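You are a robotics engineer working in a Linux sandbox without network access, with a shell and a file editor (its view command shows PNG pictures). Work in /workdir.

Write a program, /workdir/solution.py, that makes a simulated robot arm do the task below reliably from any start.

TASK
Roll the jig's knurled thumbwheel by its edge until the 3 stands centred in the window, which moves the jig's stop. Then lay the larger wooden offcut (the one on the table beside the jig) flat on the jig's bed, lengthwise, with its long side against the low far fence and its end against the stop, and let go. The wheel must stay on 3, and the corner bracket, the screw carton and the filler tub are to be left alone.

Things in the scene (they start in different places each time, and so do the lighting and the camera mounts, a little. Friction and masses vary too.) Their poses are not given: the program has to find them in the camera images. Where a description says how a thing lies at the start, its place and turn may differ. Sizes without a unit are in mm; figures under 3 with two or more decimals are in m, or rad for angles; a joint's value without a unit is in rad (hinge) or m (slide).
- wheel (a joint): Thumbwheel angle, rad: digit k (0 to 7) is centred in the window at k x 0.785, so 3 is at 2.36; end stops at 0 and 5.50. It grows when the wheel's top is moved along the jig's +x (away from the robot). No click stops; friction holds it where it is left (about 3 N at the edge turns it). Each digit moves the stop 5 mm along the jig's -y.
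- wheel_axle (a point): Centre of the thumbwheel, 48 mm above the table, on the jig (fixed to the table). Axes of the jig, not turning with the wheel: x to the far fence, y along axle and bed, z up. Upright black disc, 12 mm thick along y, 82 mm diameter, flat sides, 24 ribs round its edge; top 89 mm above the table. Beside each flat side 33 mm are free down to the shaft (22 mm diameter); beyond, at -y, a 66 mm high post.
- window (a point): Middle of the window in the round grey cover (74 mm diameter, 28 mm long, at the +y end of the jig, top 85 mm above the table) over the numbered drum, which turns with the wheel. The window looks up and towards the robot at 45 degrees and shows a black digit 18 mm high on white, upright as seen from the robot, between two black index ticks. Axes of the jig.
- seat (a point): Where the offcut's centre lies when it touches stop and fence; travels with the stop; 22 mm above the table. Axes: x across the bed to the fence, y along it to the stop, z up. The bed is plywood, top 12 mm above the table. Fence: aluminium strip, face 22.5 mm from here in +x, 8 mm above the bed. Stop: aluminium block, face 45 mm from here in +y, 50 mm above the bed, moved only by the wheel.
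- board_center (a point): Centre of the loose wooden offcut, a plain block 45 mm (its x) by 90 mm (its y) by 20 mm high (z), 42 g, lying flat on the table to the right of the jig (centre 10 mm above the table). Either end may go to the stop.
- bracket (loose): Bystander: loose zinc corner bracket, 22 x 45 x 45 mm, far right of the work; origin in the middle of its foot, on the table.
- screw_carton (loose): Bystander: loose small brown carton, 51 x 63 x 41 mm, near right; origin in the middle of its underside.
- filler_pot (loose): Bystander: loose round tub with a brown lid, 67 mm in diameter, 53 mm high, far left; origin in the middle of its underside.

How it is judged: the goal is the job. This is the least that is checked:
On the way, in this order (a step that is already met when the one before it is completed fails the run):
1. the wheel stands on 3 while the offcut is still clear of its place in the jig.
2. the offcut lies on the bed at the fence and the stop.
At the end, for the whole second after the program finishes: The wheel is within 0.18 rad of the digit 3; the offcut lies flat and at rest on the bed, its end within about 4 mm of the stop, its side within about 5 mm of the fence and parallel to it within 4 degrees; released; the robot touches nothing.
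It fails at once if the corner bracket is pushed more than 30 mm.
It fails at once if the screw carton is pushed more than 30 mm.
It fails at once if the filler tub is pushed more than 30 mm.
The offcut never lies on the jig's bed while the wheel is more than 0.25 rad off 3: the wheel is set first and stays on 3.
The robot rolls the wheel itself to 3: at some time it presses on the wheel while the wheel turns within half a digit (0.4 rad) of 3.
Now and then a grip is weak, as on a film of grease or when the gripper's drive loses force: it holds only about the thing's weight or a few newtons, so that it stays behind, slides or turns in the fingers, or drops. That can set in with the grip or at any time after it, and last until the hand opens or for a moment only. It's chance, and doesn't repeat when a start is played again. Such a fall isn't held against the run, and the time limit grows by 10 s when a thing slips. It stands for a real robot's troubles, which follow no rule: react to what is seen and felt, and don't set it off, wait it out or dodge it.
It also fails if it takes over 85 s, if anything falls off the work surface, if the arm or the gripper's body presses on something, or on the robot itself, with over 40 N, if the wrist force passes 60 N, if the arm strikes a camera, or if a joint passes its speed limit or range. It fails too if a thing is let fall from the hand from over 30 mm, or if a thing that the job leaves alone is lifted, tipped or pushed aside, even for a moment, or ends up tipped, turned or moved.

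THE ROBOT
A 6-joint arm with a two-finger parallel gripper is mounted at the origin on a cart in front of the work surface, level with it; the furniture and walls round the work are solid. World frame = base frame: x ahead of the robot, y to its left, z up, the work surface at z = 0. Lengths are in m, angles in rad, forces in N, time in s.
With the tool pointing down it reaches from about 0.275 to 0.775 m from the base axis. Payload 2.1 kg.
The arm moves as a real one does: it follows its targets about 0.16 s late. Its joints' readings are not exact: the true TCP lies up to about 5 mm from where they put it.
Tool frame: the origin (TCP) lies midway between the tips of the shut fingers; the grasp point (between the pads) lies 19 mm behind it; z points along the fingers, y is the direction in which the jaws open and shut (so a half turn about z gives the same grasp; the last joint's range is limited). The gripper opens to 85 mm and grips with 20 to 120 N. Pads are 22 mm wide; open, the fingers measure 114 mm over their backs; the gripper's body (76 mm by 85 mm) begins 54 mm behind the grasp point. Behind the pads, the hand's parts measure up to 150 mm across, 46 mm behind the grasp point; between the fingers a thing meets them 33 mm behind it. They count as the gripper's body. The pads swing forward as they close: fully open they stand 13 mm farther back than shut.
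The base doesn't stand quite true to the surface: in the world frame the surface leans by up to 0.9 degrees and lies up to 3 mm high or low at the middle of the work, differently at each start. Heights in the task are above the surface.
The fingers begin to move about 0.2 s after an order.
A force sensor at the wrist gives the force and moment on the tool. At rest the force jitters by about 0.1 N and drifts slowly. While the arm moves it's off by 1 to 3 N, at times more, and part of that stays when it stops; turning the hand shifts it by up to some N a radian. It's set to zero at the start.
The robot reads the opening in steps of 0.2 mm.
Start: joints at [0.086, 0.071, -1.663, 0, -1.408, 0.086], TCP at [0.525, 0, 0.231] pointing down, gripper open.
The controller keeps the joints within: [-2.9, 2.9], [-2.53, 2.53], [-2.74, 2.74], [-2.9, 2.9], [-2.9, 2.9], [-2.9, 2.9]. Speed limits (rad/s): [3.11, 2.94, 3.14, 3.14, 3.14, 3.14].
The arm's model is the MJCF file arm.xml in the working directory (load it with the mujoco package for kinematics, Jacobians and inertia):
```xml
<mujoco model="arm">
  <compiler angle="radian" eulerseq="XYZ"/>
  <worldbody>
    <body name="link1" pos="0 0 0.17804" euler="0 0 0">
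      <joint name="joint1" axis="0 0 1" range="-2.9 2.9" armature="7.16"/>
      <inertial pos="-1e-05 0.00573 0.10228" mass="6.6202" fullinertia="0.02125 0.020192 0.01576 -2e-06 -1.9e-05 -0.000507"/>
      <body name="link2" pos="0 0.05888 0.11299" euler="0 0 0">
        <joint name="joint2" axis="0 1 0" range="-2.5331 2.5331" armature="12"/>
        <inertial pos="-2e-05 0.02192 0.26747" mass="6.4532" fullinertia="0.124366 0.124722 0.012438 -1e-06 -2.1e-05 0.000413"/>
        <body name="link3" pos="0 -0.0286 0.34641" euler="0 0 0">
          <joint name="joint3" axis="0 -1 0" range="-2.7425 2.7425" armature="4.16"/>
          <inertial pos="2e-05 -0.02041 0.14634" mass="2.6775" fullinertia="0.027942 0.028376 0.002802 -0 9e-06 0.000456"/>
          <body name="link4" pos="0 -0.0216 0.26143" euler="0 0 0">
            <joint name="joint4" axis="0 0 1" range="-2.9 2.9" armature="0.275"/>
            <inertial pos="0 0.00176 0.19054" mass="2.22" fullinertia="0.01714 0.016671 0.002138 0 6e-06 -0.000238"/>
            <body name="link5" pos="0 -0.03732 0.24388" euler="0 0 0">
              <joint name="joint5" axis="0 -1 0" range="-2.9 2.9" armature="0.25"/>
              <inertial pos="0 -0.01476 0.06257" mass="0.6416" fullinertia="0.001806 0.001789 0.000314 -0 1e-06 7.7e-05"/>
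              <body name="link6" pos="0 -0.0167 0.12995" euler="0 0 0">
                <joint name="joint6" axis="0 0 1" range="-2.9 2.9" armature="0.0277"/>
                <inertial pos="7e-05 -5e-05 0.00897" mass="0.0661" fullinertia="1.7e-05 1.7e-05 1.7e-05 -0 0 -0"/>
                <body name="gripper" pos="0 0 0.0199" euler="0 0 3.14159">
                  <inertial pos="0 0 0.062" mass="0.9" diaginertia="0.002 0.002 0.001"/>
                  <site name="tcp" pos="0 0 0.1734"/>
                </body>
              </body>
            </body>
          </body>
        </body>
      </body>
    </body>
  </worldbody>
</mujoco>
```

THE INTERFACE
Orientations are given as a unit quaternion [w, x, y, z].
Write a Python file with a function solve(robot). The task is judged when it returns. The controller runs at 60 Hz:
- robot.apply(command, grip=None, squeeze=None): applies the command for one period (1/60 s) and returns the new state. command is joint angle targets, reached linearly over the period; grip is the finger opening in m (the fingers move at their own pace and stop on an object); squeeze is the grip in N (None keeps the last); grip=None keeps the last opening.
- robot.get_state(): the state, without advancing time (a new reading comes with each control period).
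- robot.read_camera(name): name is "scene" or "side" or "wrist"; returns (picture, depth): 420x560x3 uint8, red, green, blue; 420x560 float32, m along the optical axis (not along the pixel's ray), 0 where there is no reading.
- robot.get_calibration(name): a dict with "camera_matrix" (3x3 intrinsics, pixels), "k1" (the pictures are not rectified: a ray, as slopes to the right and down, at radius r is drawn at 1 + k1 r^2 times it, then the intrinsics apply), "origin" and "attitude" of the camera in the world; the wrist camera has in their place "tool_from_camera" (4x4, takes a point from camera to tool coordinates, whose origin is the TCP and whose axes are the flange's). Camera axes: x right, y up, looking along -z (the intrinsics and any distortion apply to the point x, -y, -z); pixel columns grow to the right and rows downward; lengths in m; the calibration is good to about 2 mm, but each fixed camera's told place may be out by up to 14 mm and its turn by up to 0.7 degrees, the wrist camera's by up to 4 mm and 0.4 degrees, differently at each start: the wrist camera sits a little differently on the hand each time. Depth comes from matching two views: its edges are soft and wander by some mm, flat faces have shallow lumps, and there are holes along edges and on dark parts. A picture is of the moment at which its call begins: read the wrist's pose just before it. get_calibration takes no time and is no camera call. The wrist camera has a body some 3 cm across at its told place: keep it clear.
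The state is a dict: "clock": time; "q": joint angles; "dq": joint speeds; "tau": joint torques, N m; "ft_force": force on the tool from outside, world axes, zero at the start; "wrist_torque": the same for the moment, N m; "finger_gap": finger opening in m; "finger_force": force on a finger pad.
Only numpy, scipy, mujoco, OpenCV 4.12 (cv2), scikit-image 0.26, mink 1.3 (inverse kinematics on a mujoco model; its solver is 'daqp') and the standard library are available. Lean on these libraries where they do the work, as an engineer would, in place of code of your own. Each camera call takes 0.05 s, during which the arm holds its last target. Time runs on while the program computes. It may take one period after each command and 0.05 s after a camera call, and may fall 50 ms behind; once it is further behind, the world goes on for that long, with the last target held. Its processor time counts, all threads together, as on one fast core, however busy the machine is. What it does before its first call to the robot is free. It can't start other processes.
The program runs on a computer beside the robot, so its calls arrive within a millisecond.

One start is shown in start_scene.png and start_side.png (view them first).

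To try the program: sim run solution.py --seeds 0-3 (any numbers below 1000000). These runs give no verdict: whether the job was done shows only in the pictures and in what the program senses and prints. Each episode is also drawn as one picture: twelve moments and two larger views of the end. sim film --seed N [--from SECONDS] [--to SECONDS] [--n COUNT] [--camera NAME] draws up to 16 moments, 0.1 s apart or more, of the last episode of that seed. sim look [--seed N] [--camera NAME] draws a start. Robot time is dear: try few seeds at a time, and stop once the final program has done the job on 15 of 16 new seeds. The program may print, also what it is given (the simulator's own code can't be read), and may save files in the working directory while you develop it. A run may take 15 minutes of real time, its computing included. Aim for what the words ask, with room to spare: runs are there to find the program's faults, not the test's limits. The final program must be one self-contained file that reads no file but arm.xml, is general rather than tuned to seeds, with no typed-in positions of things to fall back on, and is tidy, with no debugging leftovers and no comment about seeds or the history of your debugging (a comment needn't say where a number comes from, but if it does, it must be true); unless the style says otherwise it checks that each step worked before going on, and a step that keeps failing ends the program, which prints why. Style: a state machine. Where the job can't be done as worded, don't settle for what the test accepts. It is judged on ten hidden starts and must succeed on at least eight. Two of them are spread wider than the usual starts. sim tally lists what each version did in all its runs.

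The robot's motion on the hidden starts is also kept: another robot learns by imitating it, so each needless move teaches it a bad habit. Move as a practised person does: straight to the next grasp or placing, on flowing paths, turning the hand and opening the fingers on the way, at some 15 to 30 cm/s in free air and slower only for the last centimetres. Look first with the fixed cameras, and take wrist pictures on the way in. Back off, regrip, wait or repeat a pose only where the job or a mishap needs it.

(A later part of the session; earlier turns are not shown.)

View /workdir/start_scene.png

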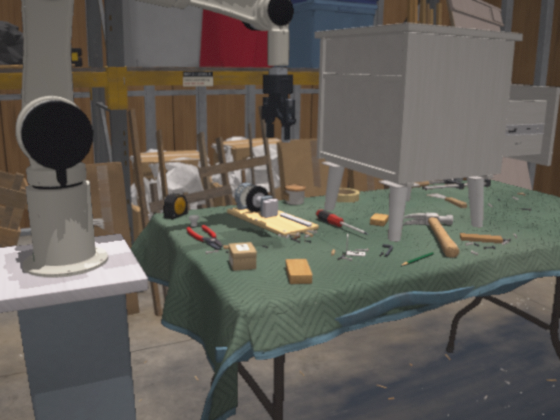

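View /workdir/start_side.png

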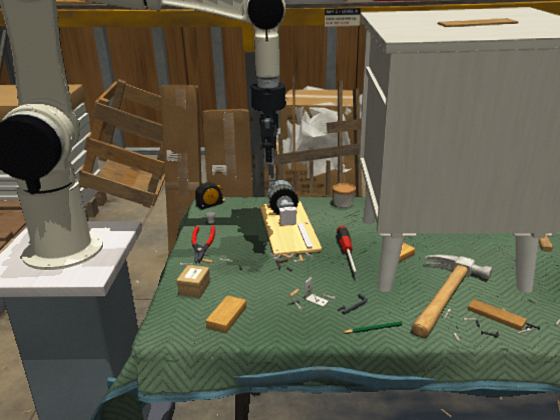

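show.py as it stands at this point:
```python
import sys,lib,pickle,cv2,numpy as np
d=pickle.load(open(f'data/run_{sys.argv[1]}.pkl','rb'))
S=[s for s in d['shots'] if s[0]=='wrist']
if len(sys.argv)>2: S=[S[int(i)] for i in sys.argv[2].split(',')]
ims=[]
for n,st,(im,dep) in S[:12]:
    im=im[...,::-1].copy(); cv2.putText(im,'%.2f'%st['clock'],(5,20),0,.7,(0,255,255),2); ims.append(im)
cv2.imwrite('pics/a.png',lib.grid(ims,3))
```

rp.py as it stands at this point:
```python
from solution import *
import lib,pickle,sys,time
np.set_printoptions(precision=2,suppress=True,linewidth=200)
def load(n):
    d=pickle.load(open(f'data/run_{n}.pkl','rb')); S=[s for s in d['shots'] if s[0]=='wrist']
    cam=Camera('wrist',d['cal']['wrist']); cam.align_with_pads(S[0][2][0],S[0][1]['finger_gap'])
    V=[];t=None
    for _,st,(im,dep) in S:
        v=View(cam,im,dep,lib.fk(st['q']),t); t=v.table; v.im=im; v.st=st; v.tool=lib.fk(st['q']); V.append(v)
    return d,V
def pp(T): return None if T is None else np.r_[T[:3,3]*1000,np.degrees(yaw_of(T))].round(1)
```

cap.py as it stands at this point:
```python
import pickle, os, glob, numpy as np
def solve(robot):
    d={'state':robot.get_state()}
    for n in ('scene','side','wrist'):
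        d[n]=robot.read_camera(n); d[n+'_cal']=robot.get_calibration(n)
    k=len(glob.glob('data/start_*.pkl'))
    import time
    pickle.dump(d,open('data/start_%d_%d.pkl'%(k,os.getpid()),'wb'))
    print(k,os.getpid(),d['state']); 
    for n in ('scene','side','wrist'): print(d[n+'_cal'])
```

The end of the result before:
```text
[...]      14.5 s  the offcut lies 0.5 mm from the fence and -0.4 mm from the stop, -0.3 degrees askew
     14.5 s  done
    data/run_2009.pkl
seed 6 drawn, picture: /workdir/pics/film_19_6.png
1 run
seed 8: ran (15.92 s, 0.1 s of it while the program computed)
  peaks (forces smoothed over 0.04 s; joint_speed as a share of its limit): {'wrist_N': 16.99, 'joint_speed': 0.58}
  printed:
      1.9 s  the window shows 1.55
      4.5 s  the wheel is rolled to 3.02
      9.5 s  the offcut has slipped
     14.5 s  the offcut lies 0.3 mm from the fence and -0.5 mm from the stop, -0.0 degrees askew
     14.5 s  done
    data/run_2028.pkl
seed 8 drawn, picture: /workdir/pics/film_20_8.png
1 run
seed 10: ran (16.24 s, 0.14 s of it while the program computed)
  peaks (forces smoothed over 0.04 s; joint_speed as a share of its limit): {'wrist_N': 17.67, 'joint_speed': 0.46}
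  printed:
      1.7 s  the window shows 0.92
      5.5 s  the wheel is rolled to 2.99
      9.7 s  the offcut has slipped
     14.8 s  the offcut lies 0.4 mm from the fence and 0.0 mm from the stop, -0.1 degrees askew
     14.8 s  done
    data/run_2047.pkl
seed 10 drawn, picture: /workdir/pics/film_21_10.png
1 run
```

```bash
cd /workdir; python show.py 2028 7,8,9,10,11,12,13,14; cat solution.py
```

View /workdir/pics/a.png

```text
"""Roll a jig's thumbwheel to 3, then lay an offcut against the jig's fence and stop.

The job is a state machine (class Job). The shut fingertips roll the wheel by its ribbed
edge under force control while the wrist camera reads the window. The offcut is gripped by
its upper half, so that the pads clear the fence, and is seated by touch.

Poses are 4x4 matrices in the world frame. The frame of a box (the jig's bed, the offcut)
lies in the middle of its underside. Units are m, rad, N and s.
"""
from collections import Counter, deque

import cv2
import mink
import mujoco
import numpy as np
from scipy.interpolate import BSpline
from scipy.optimize import least_squares
from scipy.spatial.transform import Rotation

cv2.setNumThreads(1)

# The jig, in its own frame
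BED = np.array([0.1192, 0.2758, 0.012])
AXLE = np.array([0.0, 0.0625, 0.048])
WHEEL_RADIUS = 0.041
RIB_SINK = 0.0017                       # how far an edge sinks between the ribs, on average
FENCE_X = 0.0225
STOP_Y_AT_ZERO = -0.0068
STOP_TRAVEL = 0.005 / (np.pi / 4)       # per rad of the wheel
DRUM_RADIUS, COVER_RADIUS = 0.032, 0.037
WINDOW_Y, WINDOW_ANGLE = 0.1157, -np.pi / 4     # angles about the axle count from the top towards +x
WINDOW_HALF_WIDTH, WINDOW_HALF_ANGLE = 0.009, 0.37
DIGIT_PITCH = np.pi / 4
DIGIT_SEGMENTS = ("abcdef", "bc", "abged", "abgcd", "fgbc", "afgcd", "afgedc", "abc")
DIGIT_HEIGHT, DIGIT_WIDTH, DIGIT_STROKE = 0.018, 0.0112, 0.0024
GOAL_ANGLE = 3 * DIGIT_PITCH

OFFCUT = np.array([0.045, 0.090, 0.020])

# Warmth is log(red / blue) less the table's. Wood is warm, and the offcut warmer than the bed.
WOOD_WARMTH = 0.25
OFFCUT_WARMTH = {"side": 0.77, "scene": 0.5, "wrist": 0.6}
DARK = 35                       # grey level below which colour says nothing

# The robot
DT = 1 / 60
LAG = 0.16
WORK_AREA = np.array([[0.27, -0.42], [0.74, 0.42]])
PAD_THICKNESS = 0.0069
PAD_CORNER = np.array([0.011, 0.0025, -0.0132])     # tip of an open pad's grey part; y from the jaw's face
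SPEED, ACCELERATION, TURN_RATE = 0.26, 0.7, 1.5

# Rolling
ROLL_LEAN = np.radians(25)      # the hand leans back so that its camera sees into the window
STROKE_LIMITS = (-1.30, 1.13)   # wheel turn either side of where the fingers point at the axle
ROLL_RATE, ROLL_FORCE = 0.8, 13.0
RIM_STIFFNESS = 20e3
RIM_STANDOFF = 0.003

# Gripping and seating
OPENING, SQUEEZE = 0.059, 25.0
GRIP_HEIGHT = 0.0073            # TCP above the offcut's underside; the half-open pads stand 2 mm higher
SEAT_STANDOFF = np.array([0.0025, 0.0025, 0.002])
SEAT_SPEED, SEAT_FORCE = 0.005, 2.5


class Failure(Exception):
    """The job cannot go on."""


class Retry(Exception):
    """A step did not work; the machine goes on in the given state."""

    def __init__(self, state, reason):
        super().__init__(reason)
        self.state = state


# ---------------------------------------------------------------- geometry

def pose(position=(0, 0, 0), rotvec=(0, 0, 0)):
    T = np.eye(4)
    T[:3, :3] = Rotation.from_rotvec(rotvec).as_matrix()
    T[:3, 3] = position
    return T


def planar(x, y, yaw):
    return pose((x, y, 0), (0, 0, yaw))


def pointing_down(yaw):
    return planar(0, 0, yaw) @ pose(rotvec=(np.pi, 0, 0))


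def outward(T, points):
    """Points given in frame T, in T's parent frame."""
    return np.asarray(points) @ T[:3, :3].T + T[:3, 3]


def inward(T, points):
    """Points given in T's parent frame, in frame T."""
    return (np.asarray(points) - T[:3, 3]) @ T[:3, :3]


def between(A, B):
    """Pose B in frame A."""
    return np.linalg.solve(A, B)


def rotvec_of(T):
    return Rotation.from_matrix(T[:3, :3]).as_rotvec()


def yaw_of(T):
    return np.arctan2(T[1, 0], T[0, 0])


def tilt_of(T):
    return np.arccos(min(T[2, 2], 1.0))


def unit(vector):
    return vector / np.linalg.norm(vector)


def wrap(angle, period=2 * np.pi):
    return (angle + period / 2) % period - period / 2


def ease(value, start, end):
    """Rises smoothly from 0 at start to 1 at end."""
    s = np.clip((value - start) / (end - start), 0, 1)
    return s * s * (3 - 2 * s)


def radial(angle):
    """Direction away from the wheel's axle, in the jig's frame."""
    return np.stack([np.sin(angle), np.zeros_like(angle), np.cos(angle)], -1)


def fit_plane(points, error, bands):
    """Frame of a roughly level plane, fitted to the points within ever narrower bands of it."""
    A = np.c_[points[:, :2], np.ones(len(points))]
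    for band in bands:
        inliers = abs(error) < band
        if inliers.sum() < 30:
            return None
        a, b, c = np.linalg.lstsq(A[inliers], points[inliers, 2], rcond=None)[0]
        error = points[:, 2] - A @ (a, b, c)
    return pose((0, 0, c), (np.arctan(b), -np.arctan(a), 0))


# ---------------------------------------------------------------- seeing

class Camera:
    """A camera's optics and its mount (in the world, or on the tool for the wrist camera)."""

    STRIDE = 2

    def __init__(self, name, calibration):
        self.name, self.K, self.k1 = name, calibration["camera_matrix"], calibration["k1"]
        if "tool_from_camera" in calibration:
            self.mount = np.array(calibration["tool_from_camera"])
        else:
            attitude = Rotation.from_quat(calibration["attitude"], scalar_first=True)
            self.mount = pose(calibration["origin"], attitude.as_rotvec())
        pixels = np.mgrid[0:420:self.STRIDE, 0:560:self.STRIDE][::-1].reshape(2, -1).T.astype(float)
        slopes = cv2.undistortPoints(pixels[:, None], self.K, np.array([self.k1, 0, 0, 0]))[:, 0]
        self.rays = np.c_[slopes[:, 0], -slopes[:, 1], -np.ones(len(slopes))]

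    def pixels(self, points):
        slopes = points[..., :2] / np.maximum(-points[..., 2:], 1e-3) * (1, -1)
        r2 = np.minimum(slopes[..., :1] ** 2 + slopes[..., 1:] ** 2, 2.0)
        return slopes * (1 + self.k1 * r2) * np.diag(self.K)[:2] + self.K[:2, 2]

    def align_with_pads(self, picture, gap):
        """Correct the wrist camera's place from where it sees the fully open pads; False if it cannot."""
        log = cv2.GaussianBlur(np.log(picture.astype(np.float32) + 15), None, 0.7)
        shifts = np.mgrid[-16:16.1:0.25, -16:16.1:0.25].reshape(2, -1).T

        def contrast(points, across):
            """For each shift, the step in log colour across the points."""
            uv = np.float32(self.pixels(inward(self.mount, points)) + shifts[:, None])
            a, b = (cv2.remap(log, uv + sign * np.float32(across), None, cv2.INTER_LINEAR) for sign in (1, -1))
            return a - b

        corners, seen = [], []
        for side in (1, -1):
            corner = (PAD_CORNER + (0, gap / 2, 0)) * (1, side, 1)
            lining_edge = corner - np.outer(np.linspace(0.002, 0.018, 10), (0, 0, 1))
            tip_edge = corner + np.outer(np.linspace(-0.002, 0.004, 8), (0, side, 0))
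            score = (contrast(lining_edge, (side, 0)).mean((1, 2))
                     + 0.3 * np.sqrt(np.linalg.norm(contrast(tip_edge, (0, 1)), axis=2)).mean(1))
            corners.append(corner)
            seen.append(self.pixels(inward(self.mount, corner)) + shifts[score.argmax()])
        fit = least_squares(lambda t: (self.pixels(inward(self.mount, corners - t)) - seen).ravel(), np.zeros(3))
        believable = np.linalg.norm(fit.x) < 0.007 and abs(fit.fun).max() < 2
        if believable:
            self.mount[:3, 3] += fit.x
        return believable


class View:
    """One picture with its depth, and the table's plane as this picture shows it."""

    def __init__(self, camera, picture, depth, tool=np.eye(4), table=None):
        self.camera, self.pose, self.depth = camera, tool @ camera.mount, depth
        sparse = depth[::camera.STRIDE, ::camera.STRIDE].ravel()
        self.points = outward(self.pose, camera.rays * sparse[:, None])[sparse > 0]
        self.grey = cv2.cvtColor(picture, cv2.COLOR_RGB2GRAY).astype(np.float32)
        log = cv2.LUT(cv2.GaussianBlur(picture, (3, 3), 0.7), np.log(np.arange(256, dtype=np.float32) + 1))
        self.warmth = log[..., 0] - log[..., 2]

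        low = self.points[::3]
        low = low[np.all((low[:, :2] > WORK_AREA[0]) & (low[:, :2] < WORK_AREA[1]), 1) & (abs(low[:, 2]) < 0.04)]
        height = low[:, 2] - np.percentile(low[:, 2], 30) if table is None else inward(table, low)[:, 2]
        fitted = fit_plane(low, height, (0.007, 0.005, 0.003, 0.003, 0.002))
        self.table = table if fitted is None else fitted
        if self.table is None:
            raise Failure("the table is not in view")
        cloth = low[abs(inward(self.table, low)[:, 2]) < 0.003]
        if len(cloth):
            self.warmth -= np.nanmedian(self.sample(self.warmth, cloth[None]))

    def sample(self, image, points, interpolation=cv2.INTER_LINEAR):
        """An image's values at a 2-D array of world points; NaN outside the picture."""
        uv = self.camera.pixels(inward(self.pose, points)).astype(np.float32)
        return cv2.remap(image, uv, None, interpolation, borderValue=np.nan)

    def surface(self, points):
        """Where the lines of sight through the points meet what is seen; NaN without a reading."""
        depth = self.sample(self.depth, points, cv2.INTER_NEAREST)
        depth[depth == 0] = np.nan
        own = inward(self.pose, points)
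        return outward(self.pose, own * (depth / -own[..., 2])[..., None])

    def on_offcut(self, points):
        """Which of the points appear in the offcut's colour."""
        warm = self.sample(self.warmth, points) > OFFCUT_WARMTH[self.camera.name]
        return warm & (self.sample(self.grey, points) > DARK)

    def level(self, frame):
        """The frame turned parallel to the table, at the same place."""
        own = between(self.table, frame)
        return self.table @ pose(own[:3, 3], (0, 0, yaw_of(own)))


def search_box(view, size, warm, yaws, cell, ceiling, left=np.inf):
    """The pose in the work area, up to y = left, that best explains a box-shaped warm patch, or None."""
    x, y = (np.arange(low, high, cell) for low, high in WORK_AREA.T)
    y = y[y < left]
    grid = outward(view.table, np.dstack([*np.meshgrid(x, y, indexing="ij"), np.full((len(x), len(y)), size[2] / 2)]))
    warmth = view.sample(view.warmth, grid)
    height = inward(view.table, view.surface(grid))[..., 2]
    evidence = np.nan_to_num(np.clip((warmth - warm) / 0.07, -1, 1))
    evidence[(warmth > warm + 0.65) | (height < -0.02)] = -1
    evidence[(height > ceiling) | (view.sample(view.grey, grid) < DARK)] = 0

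    sight = inward(view.table, view.pose[:3, 3]) - (x.mean(), y.mean(), 0)
    smear = sight[:2] / sight[2] * size[2] / 2
    n = int((np.hypot(*size[:2]) / 2 + 0.03) / cell)
    best = (0.0, None)
    for yaw in yaws:
        corners = outward(planar(0, 0, yaw), size / 2 * [[1, 1, 0], [1, -1, 0], [-1, -1, 0], [-1, 1, 0]])[:, :2]
        hull = cv2.convexHull(np.int32((np.r_[corners + smear, corners - smear][:, ::-1] / cell + n) * 16))
        inside = cv2.fillConvexPoly(np.zeros((2 * n + 1,) * 2, np.float32), hull, 1, shift=4)
        around = cv2.dilate(inside, np.ones((7, 7))) - inside
        score = cv2.filter2D(evidence, -1, (inside / inside.sum() - around / around.sum()) / 2,
                             borderType=cv2.BORDER_CONSTANT)
        i, j = np.unravel_index(score.argmax(), score.shape)
        if score[i, j] > best[0]:
            best = (score[i, j], planar(x[i], y[j], yaw))
    return view.table @ best[1] if best[0] > 0.35 else None


def search_jig(view):
    """The jig's pose, without an estimate to start from; None if it is not seen."""
    jig = search_box(view, BED, WOOD_WARMTH, np.radians(np.arange(-40, 41, 5)), 0.007, 0.035)
    return None if jig is None else fit_outline(view, jig, BED, WOOD_WARMTH, (0.02, 0.01, 0.006))


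def search_offcut(view, jig, ceiling):
    """The offcut's rough pose: it lies on the jig or to the right of it."""
    yaws = np.radians(np.arange(0, 180, 12))
    return search_box(view, OFFCUT, OFFCUT_WARMTH[view.camera.name], yaws, 0.005, ceiling, jig[1, 3] + 0.05)


def outline_marks(size, eye):
    """Points along a box's outline as seen from the eye, with their outward normals."""
    marks, normals = [], []
    for axis, sign in ((0, 1), (0, -1), (1, 1), (1, -1)):
        side = np.zeros((int(size[1 - axis] / 0.003), 3))
        side[:, axis] = sign * size[axis] / 2
        side[:, 1 - axis] = np.linspace(-1, 1, len(side)) * (size[1 - axis] / 2 - 0.004)
        side[:, 2] = 0 if sign * eye[axis] > size[axis] / 2 else size[2]
        marks.append(side)
        normals.append(np.tile(sign * np.eye(3)[axis], (len(side), 1)))
    return np.vstack(marks), np.vstack(normals)


def fit_outline(view, frame, size, warm, reaches, need_end=False):
    """Slide and turn a box in its own plane onto its colour edges; None if too few are found."""
    for reach in reaches:
        eye = inward(frame, view.pose[:3, 3])
        marks, normals = outline_marks(size, eye)
        offsets = np.linspace(-reach, reach, 41)
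        probes = outward(frame, marks[:, None] + normals[:, None] * offsets[:, None])
        warmth = view.sample(view.warmth, probes)
        level = np.clip(np.nan_to_num(warmth) - warm, -0.08, 0.08)
        k = np.cumsum(level - level.mean(1, keepdims=True), 1).argmax(1)
        edges = marks + normals * (offsets[k] + reach / 40)[:, None]

        rows = np.arange(len(k))
        either_side = outward(frame, np.array([edges + 0.003 * normals, edges - 0.003 * normals]))
        hidden = (inward(frame, view.surface(either_side))[..., 2] > size[2] + 0.008).any(0)
        good = ((k > 2) & (k < 37) & ~hidden & (view.sample(view.grey, either_side) > DARK).all(0)
                & (warmth[rows, np.maximum(k - 5, 0)] > warm) & (warmth[rows, np.minimum(k + 6, 40)] < warm))
        if good.sum() < 15 or need_end and abs(normals[good, 1]).sum() < 5:
            return None
        marks, normals, edges = marks[good], normals[good], edges[good]

        # The last three rows hold the pose in any direction that no visible edge fixes.
        A = np.r_[np.c_[normals[:, :2], np.cross(edges, normals)[:, 2]], np.diag([0.7, 0.7, 0.02])]
        b = np.r_[((edges - marks) * normals).sum(1), np.zeros(3)]
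        fit = least_squares(lambda v: A @ v - b, np.zeros(3), lambda v: A, loss="soft_l1",
                            f_scale=reach / 15, x_scale=(1, 1, 20), xtol=1e-3)
        frame = frame @ planar(*fit.x)
    return frame if np.median(abs(fit.fun)) < reach / 3 else None


def top_face(size, share):
    """A grid of points on the middle share of a box's top."""
    x, y = (np.linspace(-1, 1, 25) * share * s / 2 for s in size[:2])
    return np.dstack([*np.meshgrid(x, y), np.full((25, 25), size[2])])


def track_jig(view, jig, reaches=(0.012, 0.004)):
    """The jig's pose in a wrist picture, starting from an estimate; None if it is not seen."""
    jig = view.level(jig)
    face = outward(jig, top_face(BED, 0.9))
< truncated lines 342-679 >
...s), flip, seat_yaw))
        _, _, flip, self.seat_yaw = min(options)
        self.offcut = self.offcut @ planar(0, 0, flip)

    def carry_plan(self, standoff):
        """A plan for taking the held offcut to the seat, no higher than the things in between call for."""
        here = self.arm.command @ self.in_hand
        way = inward(self.jig, np.linspace(here[:3, 3], self.seat(standoff)[:3, 3], 20))
        nearness = np.linalg.norm(self.tall_things[:, None, :2] - way[:, :2], axis=2).min(1)
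        extent = np.linalg.norm(way[-1] - way[0]) + 0.1 * np.linalg.norm(rotvec_of(between(here, self.seat())))
        lift = min(0.08 if (nearness < 0.065).sum() > 3 else 0.042, max(0.015, extent))

        def plan(start):
            goal = self.seat(standoff) @ np.linalg.inv(self.in_hand)
            above = lift * np.array([(-0.15, -0.3, 0.8), (-0.05, -0.07, 0.25)]) @ self.jig[:3, :3].T
            rise = max(lift - way[0, 2], 0.4 * lift)
            return Path(start, [start[:3, 3] + (0, 0, rise), *(goal[:3, 3] + above)], goal, (0.1, 0.82))
        return plan

    # ------------------------------------------------------------ guards

    def bump_guard(self, state):
        """A watch that breaks a move off if the hand runs into something."""
        limit = max(20.0, np.linalg.norm(self.arm.force) + 10)

        def watch():
            if np.linalg.norm(self.arm.force) > limit:
                self.arm.step(self.arm.tool)
                raise Retry(state, "the hand met something on its way")
        return watch

    def check_held(self):
        if self.arm.gap < OFFCUT[0] - 0.005:
            raise Retry(self.after_slip, "the offcut has slipped")

    def press_rim(self):
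        self.contact.press(self.stroke)
        if self.contact.lost:
            raise Retry(self.reach_wheel, "the fingertips have lost the rim")

    # ------------------------------------------------------------ states: the wheel

    def survey(self):
        """Find the jig and the offcut with a fixed camera, and tie them to the wrist camera's view."""
        found = self.look_from_afar(0.035)
        if found is None:
            raise Retry(self.survey, "the jig and the offcut are not both in sight")
        jig, offcut = found

        picture, depth = self.robot.read_camera("wrist")
        if not self.cameras["wrist"].align_with_pads(picture, self.arm.gap):
            self.say("the pads cannot be made out; the wrist camera's told place will have to do")
        view = View(self.cameras["wrist"], picture, depth, self.arm.tool)
        self.table = view.table
        self.jig = view.table @ planar(*inward(view.table, jig[:3, 3])[:2], yaw_of(jig))
        closer = track_jig(view, self.jig, (0.03, 0.015, 0.006))
        if closer is not None:
            self.jig, self.angle = closer, angle_from_stop(view, closer)
        self.offcut = self.jig @ offcut
        return self.reach_wheel

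    def reach_wheel(self):
        """Bring the shut fingertips to where one stroke along the rim will roll the wheel to 3."""
        read = False

        def plan(start):
            turn = 0.0 if self.angle is None else GOAL_ANGLE - self.angle
            first, last = STROKE_LIMITS if turn > 0 else STROKE_LIMITS[::-1]
            self.stroke = first * min(1.0, abs(turn / (last - first)))
            goal, normal = self.rim_pose(self.stroke, RIM_STANDOFF)
            axle, here, there = outward(self.jig, AXLE), start[:3, 3], goal[:3, 3]
            if np.linalg.norm(here - axle) > 0.1:
                return Path(start, [there + 0.03 * normal + (0, 0, 0.015), there + 0.01 * normal], goal, (0.0, 0.9))
            # Already at the wheel: lift off and go round it.
            round_it = [axle + 0.072 * unit(p - axle) for p in (here, (here + there) / 2)]
            return Path(start, [*round_it, there + 0.02 * normal], goal)

        def glance():
            nonlocal read
            view = self.look_at_jig()
            if self.angle is None:
                self.angle = angle_from_stop(view, self.jig)
            angle = self.dial.read(view, self.jig, self.angle)
            if angle is not None:
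                self.angle, read = angle, True

        self.arm.opening = 0.0
        self.arm.glide(plan, [(0.09, glance), (0.035, glance)], self.bump_guard(self.reach_wheel), end_speed=0.01)
        if not read:
            glance()
        if not read:
            raise Retry(self.reach_wheel, "the window cannot be read")
        self.say(f"the window shows {self.angle / DIGIT_PITCH:.2f}")
        return self.touch_wheel

    def touch_wheel(self):
        """Close the last millimetres and build up the pressure on the rim."""
        self.contact = RimContact(self.arm, self.rim_pose)
        while self.contact.force < 3:
            self.contact.move(self.stroke, -0.008 * DT)
            if self.contact.lost:
                raise Retry(self.reach_wheel, "the rim is not where it was seen")
        while self.contact.force < ROLL_FORCE / 2:
            self.press_rim()
        return self.roll_wheel

    def roll_wheel(self):
        """Stroke along the rim by the turn that is missing, with a look at the window as the 3 comes up."""
        rate, looked = 0.0, abs(GOAL_ANGLE - self.angle) < 0.5
        while True:
            left = np.clip(self.stroke + GOAL_ANGLE - self.angle, *STROKE_LIMITS) - self.stroke
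            if abs(left) < 0.002:
                return self.check_wheel
            caution = 1 - 0.6 * ease(abs(self.contact.force - ROLL_FORCE), 5, 11)
            rate = min(rate + 2.0 * DT, ROLL_RATE * caution, np.sqrt(3.0 * abs(left)))
            turn = np.clip(left, -rate * DT, rate * DT)
            self.stroke, self.angle = self.stroke + turn, self.angle + turn
            self.press_rim()
            if not looked and abs(GOAL_ANGLE - self.angle) < 0.4:
                looked, angle = True, self.read_window()
                if angle is not None:
                    command, normal = self.rim_pose(self.stroke, 0.0)
                    behind = (command[:3, 3] - self.arm.tool[:3, 3]) @ np.cross(self.jig[:3, 1], normal)
                    self.angle = angle + behind / WHEEL_RADIUS

    def check_wheel(self):
        """Let the arm catch up, and read the window with the fingertips still on the rim."""
        for _ in range(round(1.5 * LAG / DT)):
            self.press_rim()
        angle = self.read_window()
        if angle is None:
            raise Retry(self.reach_wheel, "the window cannot be read")
        self.angle = angle
        self.say(f"the wheel is rolled to {angle / DIGIT_PITCH:.2f}")
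        if self.contact.felt:
            self.height_error = np.median(self.contact.felt)
        if abs(GOAL_ANGLE - angle) < 0.06:
            return self.reach_offcut
        within_stroke = STROKE_LIMITS[0] - 0.03 < self.stroke + GOAL_ANGLE - angle < STROKE_LIMITS[1] + 0.03
        return self.roll_wheel if within_stroke else self.reach_wheel

    # ------------------------------------------------------------ states: the offcut

    def reach_offcut(self):
        """Go to the offcut, opening and turning the hand on the way and coming straight down on it."""
        at_wheel, seen = self.contact is not None, False

        def plan(start):
            goal = self.offcut @ pose((0, 0, GRIP_HEIGHT + self.height_error)) @ pointing_down(np.pi / 2)
            here, there, up = start[:3, 3], goal[:3, 3], -goal[:3, 2]
            if at_wheel:
                normal = self.rim_pose(self.stroke, 0.0)[1]
                leaving = [here + 0.02 * normal, here + 0.03 * normal + (0, 0, 0.035)]
                return Path(start, [*leaving, there + 0.125 * up, there + 0.04 * up], goal, (0.05, 0.8))
            return Path(start, [there + max(0.05, here[2] - there[2]) * up, there + 0.03 * up], goal, (0.0, 0.65))

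        def confirm_wheel():
            angle = self.read_window()
            if angle is not None:
                self.angle = angle
            if abs(self.angle - GOAL_ANGLE) > 0.1:
                raise Retry(self.reach_wheel, "the wheel moved as the fingers left it")
            self.arm.opening = OPENING

        def glance():
            nonlocal seen
            offcut = track_offcut(self.look(), self.offcut)
            if offcut is not None:
                self.offcut, seen = offcut, True

        def last_glance():
            glance()
            if not seen:
                raise Retry(self.find_offcut, "the offcut is not where it was seen")

        self.contact = None
        self.choose_grasp()
        events = [(0.075, last_glance)]
        if at_wheel:
            events = [(plan(self.arm.command).length - 0.03, confirm_wheel), (0.13, glance), *events]
        self.arm.glide(plan, events, self.bump_guard(self.find_offcut))
        return self.grasp

    def grasp(self):
        """Shut the fingers across the offcut's width."""
        arm, gaps = self.arm, deque(maxlen=5)

        def stopped():
            gaps.append(arm.gap)
            return arm.gap < OPENING - 0.006 and len(gaps) == gaps.maxlen and np.ptp(gaps) < 0.0005

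        arm.opening = 0.0
        arm.hold(1.5, stopped)
        if abs(arm.gap - OFFCUT[0]) > 0.004:
            raise Retry(self.find_offcut, f"the fingers stopped at {arm.gap * 1000:.0f} mm, not at the offcut's width")
        _, along, height = inward(self.offcut, arm.tool[:3, 3])
        self.in_hand = np.linalg.inv(pose((0, along, height)) @ pointing_down(np.pi / 2))
        return self.carry

    def carry(self):
        """Bring the offcut down just short of its seat, checking on the way how it sits in the hand."""
        bump = self.bump_guard(self.set_down)

        def watch():
            self.check_held()
            bump()

        def glance():
            view = self.look_at_jig()
            offcut = track_offcut(view, self.arm.tool @ self.in_hand)
            if offcut is None:
                raise Retry(self.after_slip, "the offcut is not seen where it was gripped")
            in_hand = between(self.arm.tool, offcut)
            if tilt_of(pointing_down(0) @ in_hand) > np.radians(8):
                raise Retry(self.set_down, "the offcut has turned in the fingers")
            self.in_hand = in_hand

        plan = self.carry_plan(SEAT_STANDOFF)
        events = [(0.04, glance)]
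        if plan(self.arm.command).length > 0.15:
            events.insert(0, (0.11, glance))
        self.arm.glide(plan, events, watch, end_speed=SEAT_SPEED)
        return self.seat_offcut

    def seat_offcut(self):
        """Creep towards fence, stop and bed at once, and halt in each direction as it is felt."""
        arm = self.arm
        start, rest = arm.command, arm.steady_force
        directions = self.jig[:3, :3] * (1, 1, -1)
        travel, free = np.zeros(3), np.ones(3, bool)
        while free.any():
            push = (rest - arm.force) @ directions
            touching = free & (push > SEAT_FORCE) & (push > 0.7 * push.max())
            free &= ~touching & (travel < SEAT_STANDOFF + 0.005)
            yielding = 0.0002 * np.maximum(push - SEAT_FORCE, 0)
            travel += np.where(free, SEAT_SPEED, -yielding) * DT - touching * SEAT_SPEED * LAG
            arm.step(pose(directions @ travel) @ start)
            self.check_held()
        return self.release

    def release(self):
        """Let go and lift the hand clear."""
        arm = self.arm
        arm.opening = OPENING
        if not arm.hold(1.5, lambda: arm.gap > OFFCUT[0] + 0.005):
            raise Retry(self.release, "the fingers have not opened")
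        self.offcut = arm.tool @ self.in_hand
        goal = pose((0, 0, 0.075)) @ arm.command
        arm.glide(lambda start: Path(start, [], goal))
        return self.inspect

    def inspect(self):
        """Check that the offcut lies flat against fence and stop, and that the stop has stayed put."""
        view = self.look_at_jig()
        angle = angle_from_stop(view, self.jig)
        offcut = track_offcut(view, self.offcut)
        if offcut is None:
            raise Retry(self.find_offcut, "the offcut is not where it was laid")
        self.offcut = offcut
        error = between(self.seat() @ planar(0, 0, -self.seat_yaw), offcut)
        gaps, skew = -error[:2, 3], wrap(yaw_of(error), np.pi)
        self.say(f"the offcut lies {gaps[0] * 1000:.1f} mm from the fence and {gaps[1] * 1000:.1f} mm from the stop, "
                 f"{np.degrees(skew):.1f} degrees askew")
        flat = abs(error[2, 3]) < 0.003 and tilt_of(error) < np.radians(2.5)
        if not (flat and gaps.max() < 0.0025 and gaps.min() > -0.005 and abs(skew) < np.radians(2.5)):
            return self.reach_offcut
        if angle is not None and abs(angle - GOAL_ANGLE) > 0.5:
            raise Failure("the stop no longer stands where the 3 puts it")
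        return None

    # ------------------------------------------------------------ states: mishaps

    def after_slip(self):
        """Tell a lost offcut, on which the fingers shut, from one that is still held amiss."""
        lost = self.arm.hold(0.6, lambda: self.arm.gap < 0.015)
        return self.find_offcut if lost else self.set_down

    def set_down(self):
        """Lower an offcut that is held amiss onto the bed, well clear of fence and stop, to grip it anew."""
        arm, height = self.arm, 0.018

        def check_not_lost():
            if arm.gap < 0.015:
                raise Retry(self.find_offcut, "the offcut has dropped")

        arm.glide(self.carry_plan((0.02, 0.018, height)), watch=check_not_lost, end_speed=0.012)
        rest, lowest = arm.steady_force, arm.command[2, 3] - height - 0.004
        while (arm.force - rest)[2] < 3 and arm.command[2, 3] > lowest:
            arm.step(pose((0, 0, -0.012 * DT)) @ arm.command)
            check_not_lost()
        arm.step(arm.tool)
        return self.release

    def find_offcut(self):
        """Open the empty hand, rise for a view and find the offcut again."""
        arm = self.arm
        arm.opening = OPENING
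        goal = arm.command.copy()
        goal[2, 3] = max(goal[2, 3] + 0.02, outward(self.jig, (0, 0, 0.085))[2])
        arm.glide(lambda start: Path(start, [], goal))
        arm.hold(1.0, lambda: arm.gap > OPENING - 0.003)
        view = self.look()
        offcut = search_offcut(view, self.jig, 0.07)
        if offcut is not None:
            offcut = track_offcut(view, offcut)
        if offcut is None:
            found = self.look_from_afar(0.05)
            if found is None:
                raise Retry(self.find_offcut, "the offcut is not in sight")
            offcut = self.jig @ found[1]
        self.offcut = offcut
        return self.reach_offcut


def solve(robot):
    job = Job(robot)
    try:
        job.run()
        job.say("done")
    except Failure as failure:
        job.say(f"giving up: {failure}")
Traceback (most recent call last):
  File "/workdir/show.py", line 4, in <module>
    if len(sys.argv)>2: S=[S[int(i)] for i in sys.argv[2].split(',')]
                           ~^^^^^^^^
IndexError: list index out of range
```

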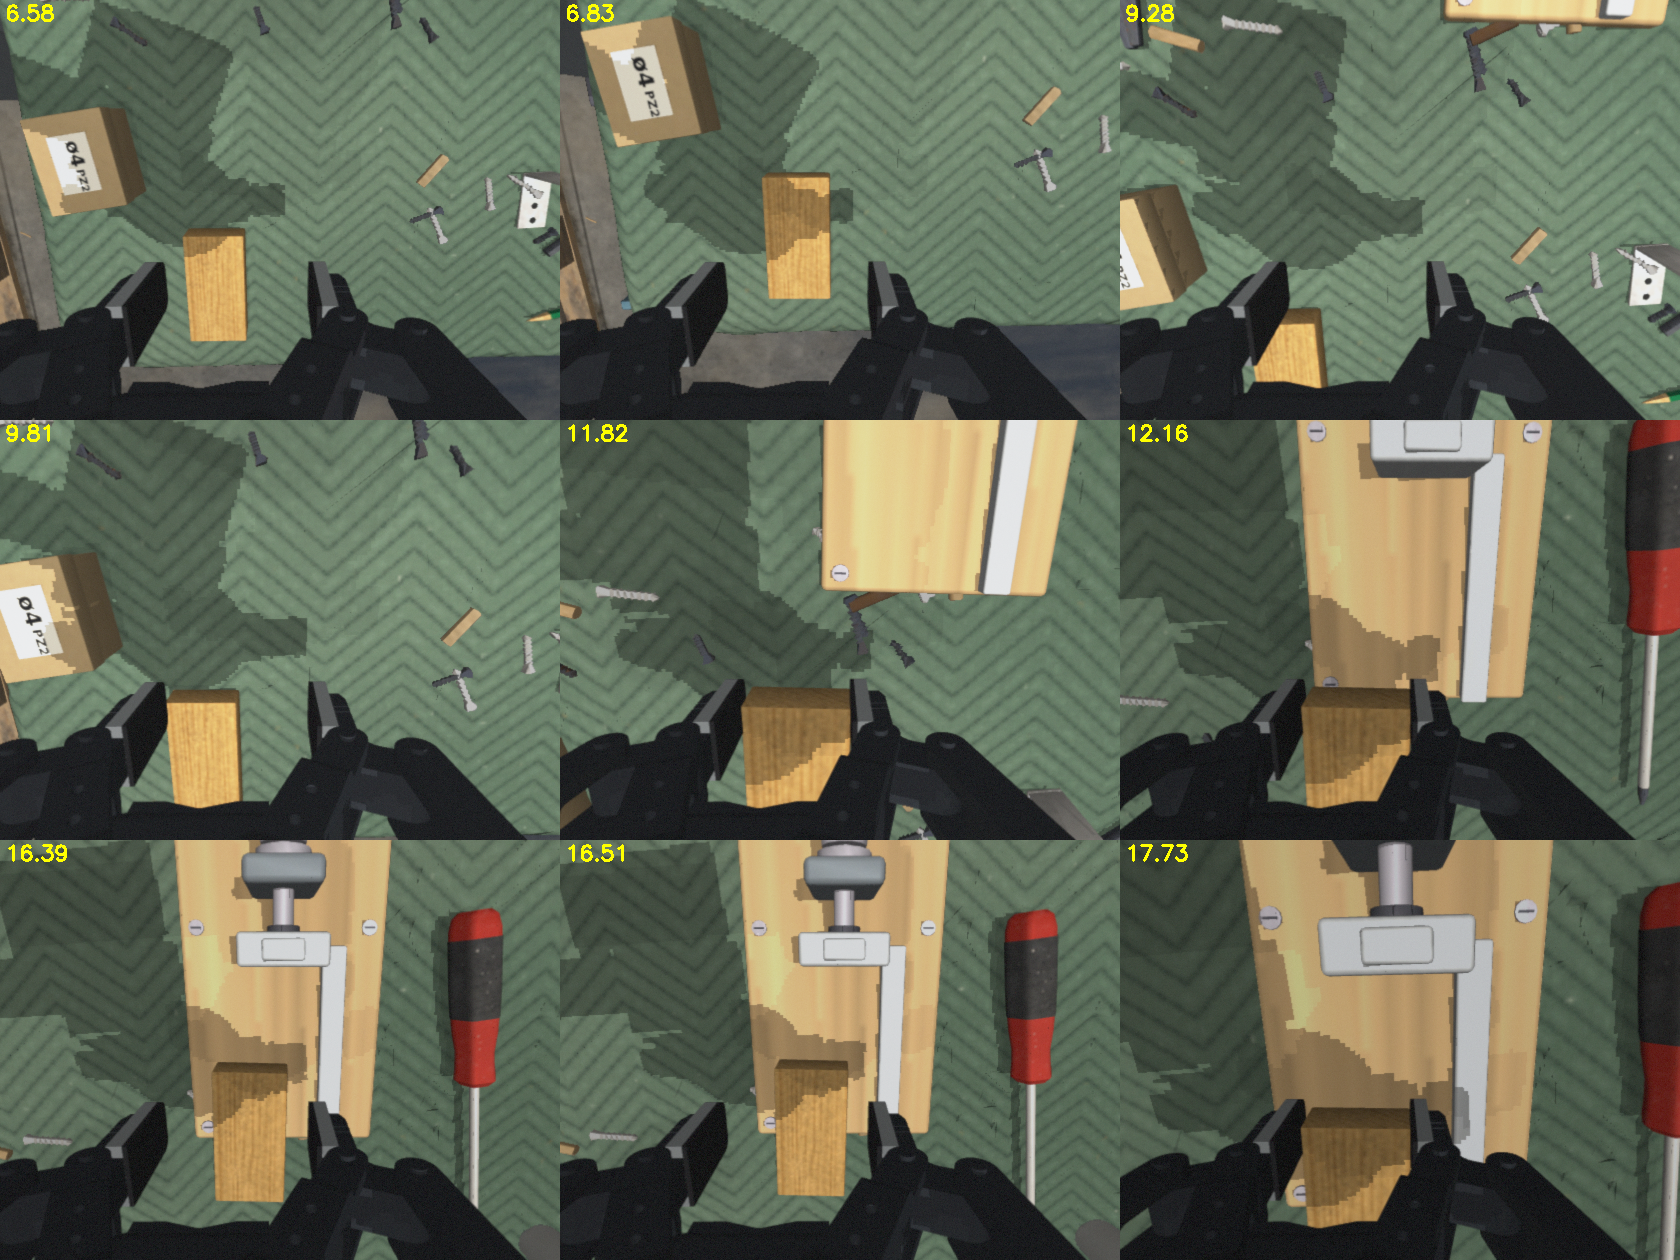

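```bash
cd /workdir; cat > cap.py <<'E'
import pickle, os
def solve(robot):
    d={'state':robot.get_state()}
    for n in ('scene','side','wrist'):
        d[n]=robot.read_camera(n); d[n+'_cal']=robot.get_calibration(n)
    pickle.dump(d,open('data/start_%d.pkl'%os.getpid(),'wb'))
E
sim run cap.py --seeds 20-43 | tail -1
cat > v19.py <<'E'
from rp import *
import glob
class R:
    def __init__(s,d): s.d=d
    def get_state(s): return s.d['state']
    def get_calibration(s,n): return s.d[n+'_cal']
    def read_camera(s,n): return s.d[n]
ims=[]
for f in sorted(glob.glob('data/start_*.pkl')):
    d=pickle.load(open(f,'rb')); j=Job(R(d)); j.survey()
    vs=View(j.cameras['side'],*d['side']); Js=search_jig(vs); side=Js is not None and search_offcut(vs,Js,.035) is not None
    v=j.look(); w=track_offcut(v,j.offcut)
    T=inward(between(j.jig,j.offcut),j.tall_things); k=abs(T[:,1])<.025; gap=np.sort(abs(T[k,0]))[3]-.0225 if k.sum()>3 else 9
    print(f[11:15],side,pp(j.jig),pp(j.offcut),None if w is None else pp(between(j.offcut,w)),j.angle and round(j.angle,2),(j.cameras['wrist'].mount-d['wrist_cal']['tool_from_camera'])[:3,3]*1000,'gap %d'%(gap*1000))
    ims.append(d['side'][0][150:390,130:430,::-1])
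cv2.imwrite('pics/a.png',lib.grid(ims,6))
E
python v19.py
```

View /workdir/pics/a.png

```text
24 run
2112 True [557.4 107.5   2.    1.3] [ 471.1 -226.5    3.5   64.9] [-1.8 -1.6  0.  -0.1] 0.51 [ 0.22 -0.01  2.28] gap 474
2114 True [541.3 152.    0.1 -10.7] [ 540.1 -149.5    3.3    1.4] [-2.3 -1.9 -0.1  0.3] 0.87 [ 1.31 -0.07  4.43] gap 98
2116 True [491.8 141.9  -0.7   5.1] [ 444.6 -188.6    1.    26.7] [-3.4 -1.1 -0.3 -0.5] 0.68 [ 2.25 -0.28 -0.98] gap 73
2117 True [491.5  82.8   2.4 -11.1] [ 585.1 -234.9    5.1   31.8] [-2.6  0.9 -0.3  0.2] 0.88 [-0.84  0.26  1.82] gap 196
2145 True [460.1 142.5   1.    0.9] [ 485.  -136.5   -2.9  156.1] [-0.1  3.6  0.1 -0.1] 0.88 [-2.79  3.68  0.02] gap 370
2148 True [570.2  64.7   1.9  -3.2] [ 460.7 -151.9    2.4   16.4] [-1.6 -0.9 -0.2 -0.4] 0.15 [2.47 3.07 0.72] gap 107
2151 True [548.9 104.5  -3.4   6.4] [ 594.4 -148.7   -2.9  167.8] [-1.1  3.  -0.1  0.1] 1.06 [3.65 1.03 1.85] gap -17
2159 True [565.4 -24.5   4.5  -4.5] [ 412.6 -285.     0.7   74.1] [-1.6  0.2 -0.3 -1. ] 1.33 [ 0.42 -2.19 -1.02] gap 9000
2177 True [517.6  26.9   3.3 -12.9] [ 438.4 -257.5    2.    31.4] [-2.8 -0.7 -0.2 -0.3] 0.13 [-1.34  2.3  -0.85] gap 9000
2185 True [530.1  20.    2.6  -5.9] [ 399.1 -222.6    5.    63.4] [-2.8  0.3 -0.2  0.2] 0.12 [ 3.   -0.14  2.29] gap 46
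2188 True [466.3 148.3  -2.1   3.2] [ 434.4 -111.9   -2.   157.9] [-0.4  2.9 -0.2  0.3] 1.08 [ 2.96  0.16 -1.1 ] gap 367
2191 True [594.4  93.3   0.7  -0.5] [ 473.1 -223.3   -1.6   95.4] [-0.8  2.2 -0.  -0.2] 0.85 [-1.82 -2.77  1.52] gap 9000
2209 True [474.  111.1  -0.3  -4.8] [617.5 -73.3   0.8  94.1] [-0.3  1.2  0.1 -1.1] 0.93 [-0.11  0.76  2.65] gap 2875
2212 True [503.3  19.8  -0.2  -6.8] [ 581.8 -243.8   -0.2  136.7] [-1.2  3.4 -0.2 -1.4] 0.8 [-3.59  0.04  0.87] gap 9000
2220 True [465.7 134.2  -1.4   5. ] [ 566.8 -157.1   -1.1  109.3] [-3.   4.  -0.1 -0. ] 0.81 [3.18 2.13 0.6 ] gap 1537
2228 True [590.2  23.7   2.7  13.5] [ 355.2 -237.7   -0.4  134.1] [-3.2  3.  -0.2  0.3] 0.25 [ 3.24 -0.51 -2.02] gap 9000
2236 True [578.9  24.6   3.5  -2.2] [ 379.  -223.     3.5   -2.2] [-0.9 -0.5 -0.3 -0.5] 1.16 [ 0.1  -1.32 -1.27] gap 35
2249 True [575.5 127.2  -1.7   6.3] [461.8 -65.1   0.6  88.7] [-2.3  0.8 -0.2 -0.4] 0.48 [ 1.7   1.51 -1.79] gap 2796
2252 True [540.9  73.    2.7   4.1] [ 471.8 -266.7    5.6   37.8] [ 0.3 -1.6 -0.1 -0.3] 1.37 [ 2.45 -0.62  1.65] gap 9000
2255 True [599.  152.6   3.9  -4.9] [ 467.1 -255.1   -3.2  126. ] [-1.7  5.1 -0.1 -0.2] 1.08 [-1.19 -1.62  1.08] gap 2836
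2268 True [512.4  43.8   0.9 -11.9] [ 547.9 -242.8    1.6  161.2] [-0.9  3.4 -0.1 -0.4] 0.99 [ 1.18  3.3  -2.09] gap 258
2276 True [579.  124.9  -0.3   9.9] [ 491.4 -144.8    4.    59.5] [-3.2 -2.9  0.2  0.2] 1.3 [-1.96  0.45  4.25] gap 416
2279 True [585.  145.6   5.2   6.4] [508.8 -84.1   2.9 126.8] [-1.2  1.2 -0.   0.4] 0.29 [1.1  2.03 0.65] gap 354
2297 True [535.7 129.7   1.2  10.1] [481.5 -92.    2.3   8. ] [ 0.2 -1.7 -0.  -1.3] 0.88 [-2.54  0.38  1.49] gap 468
```

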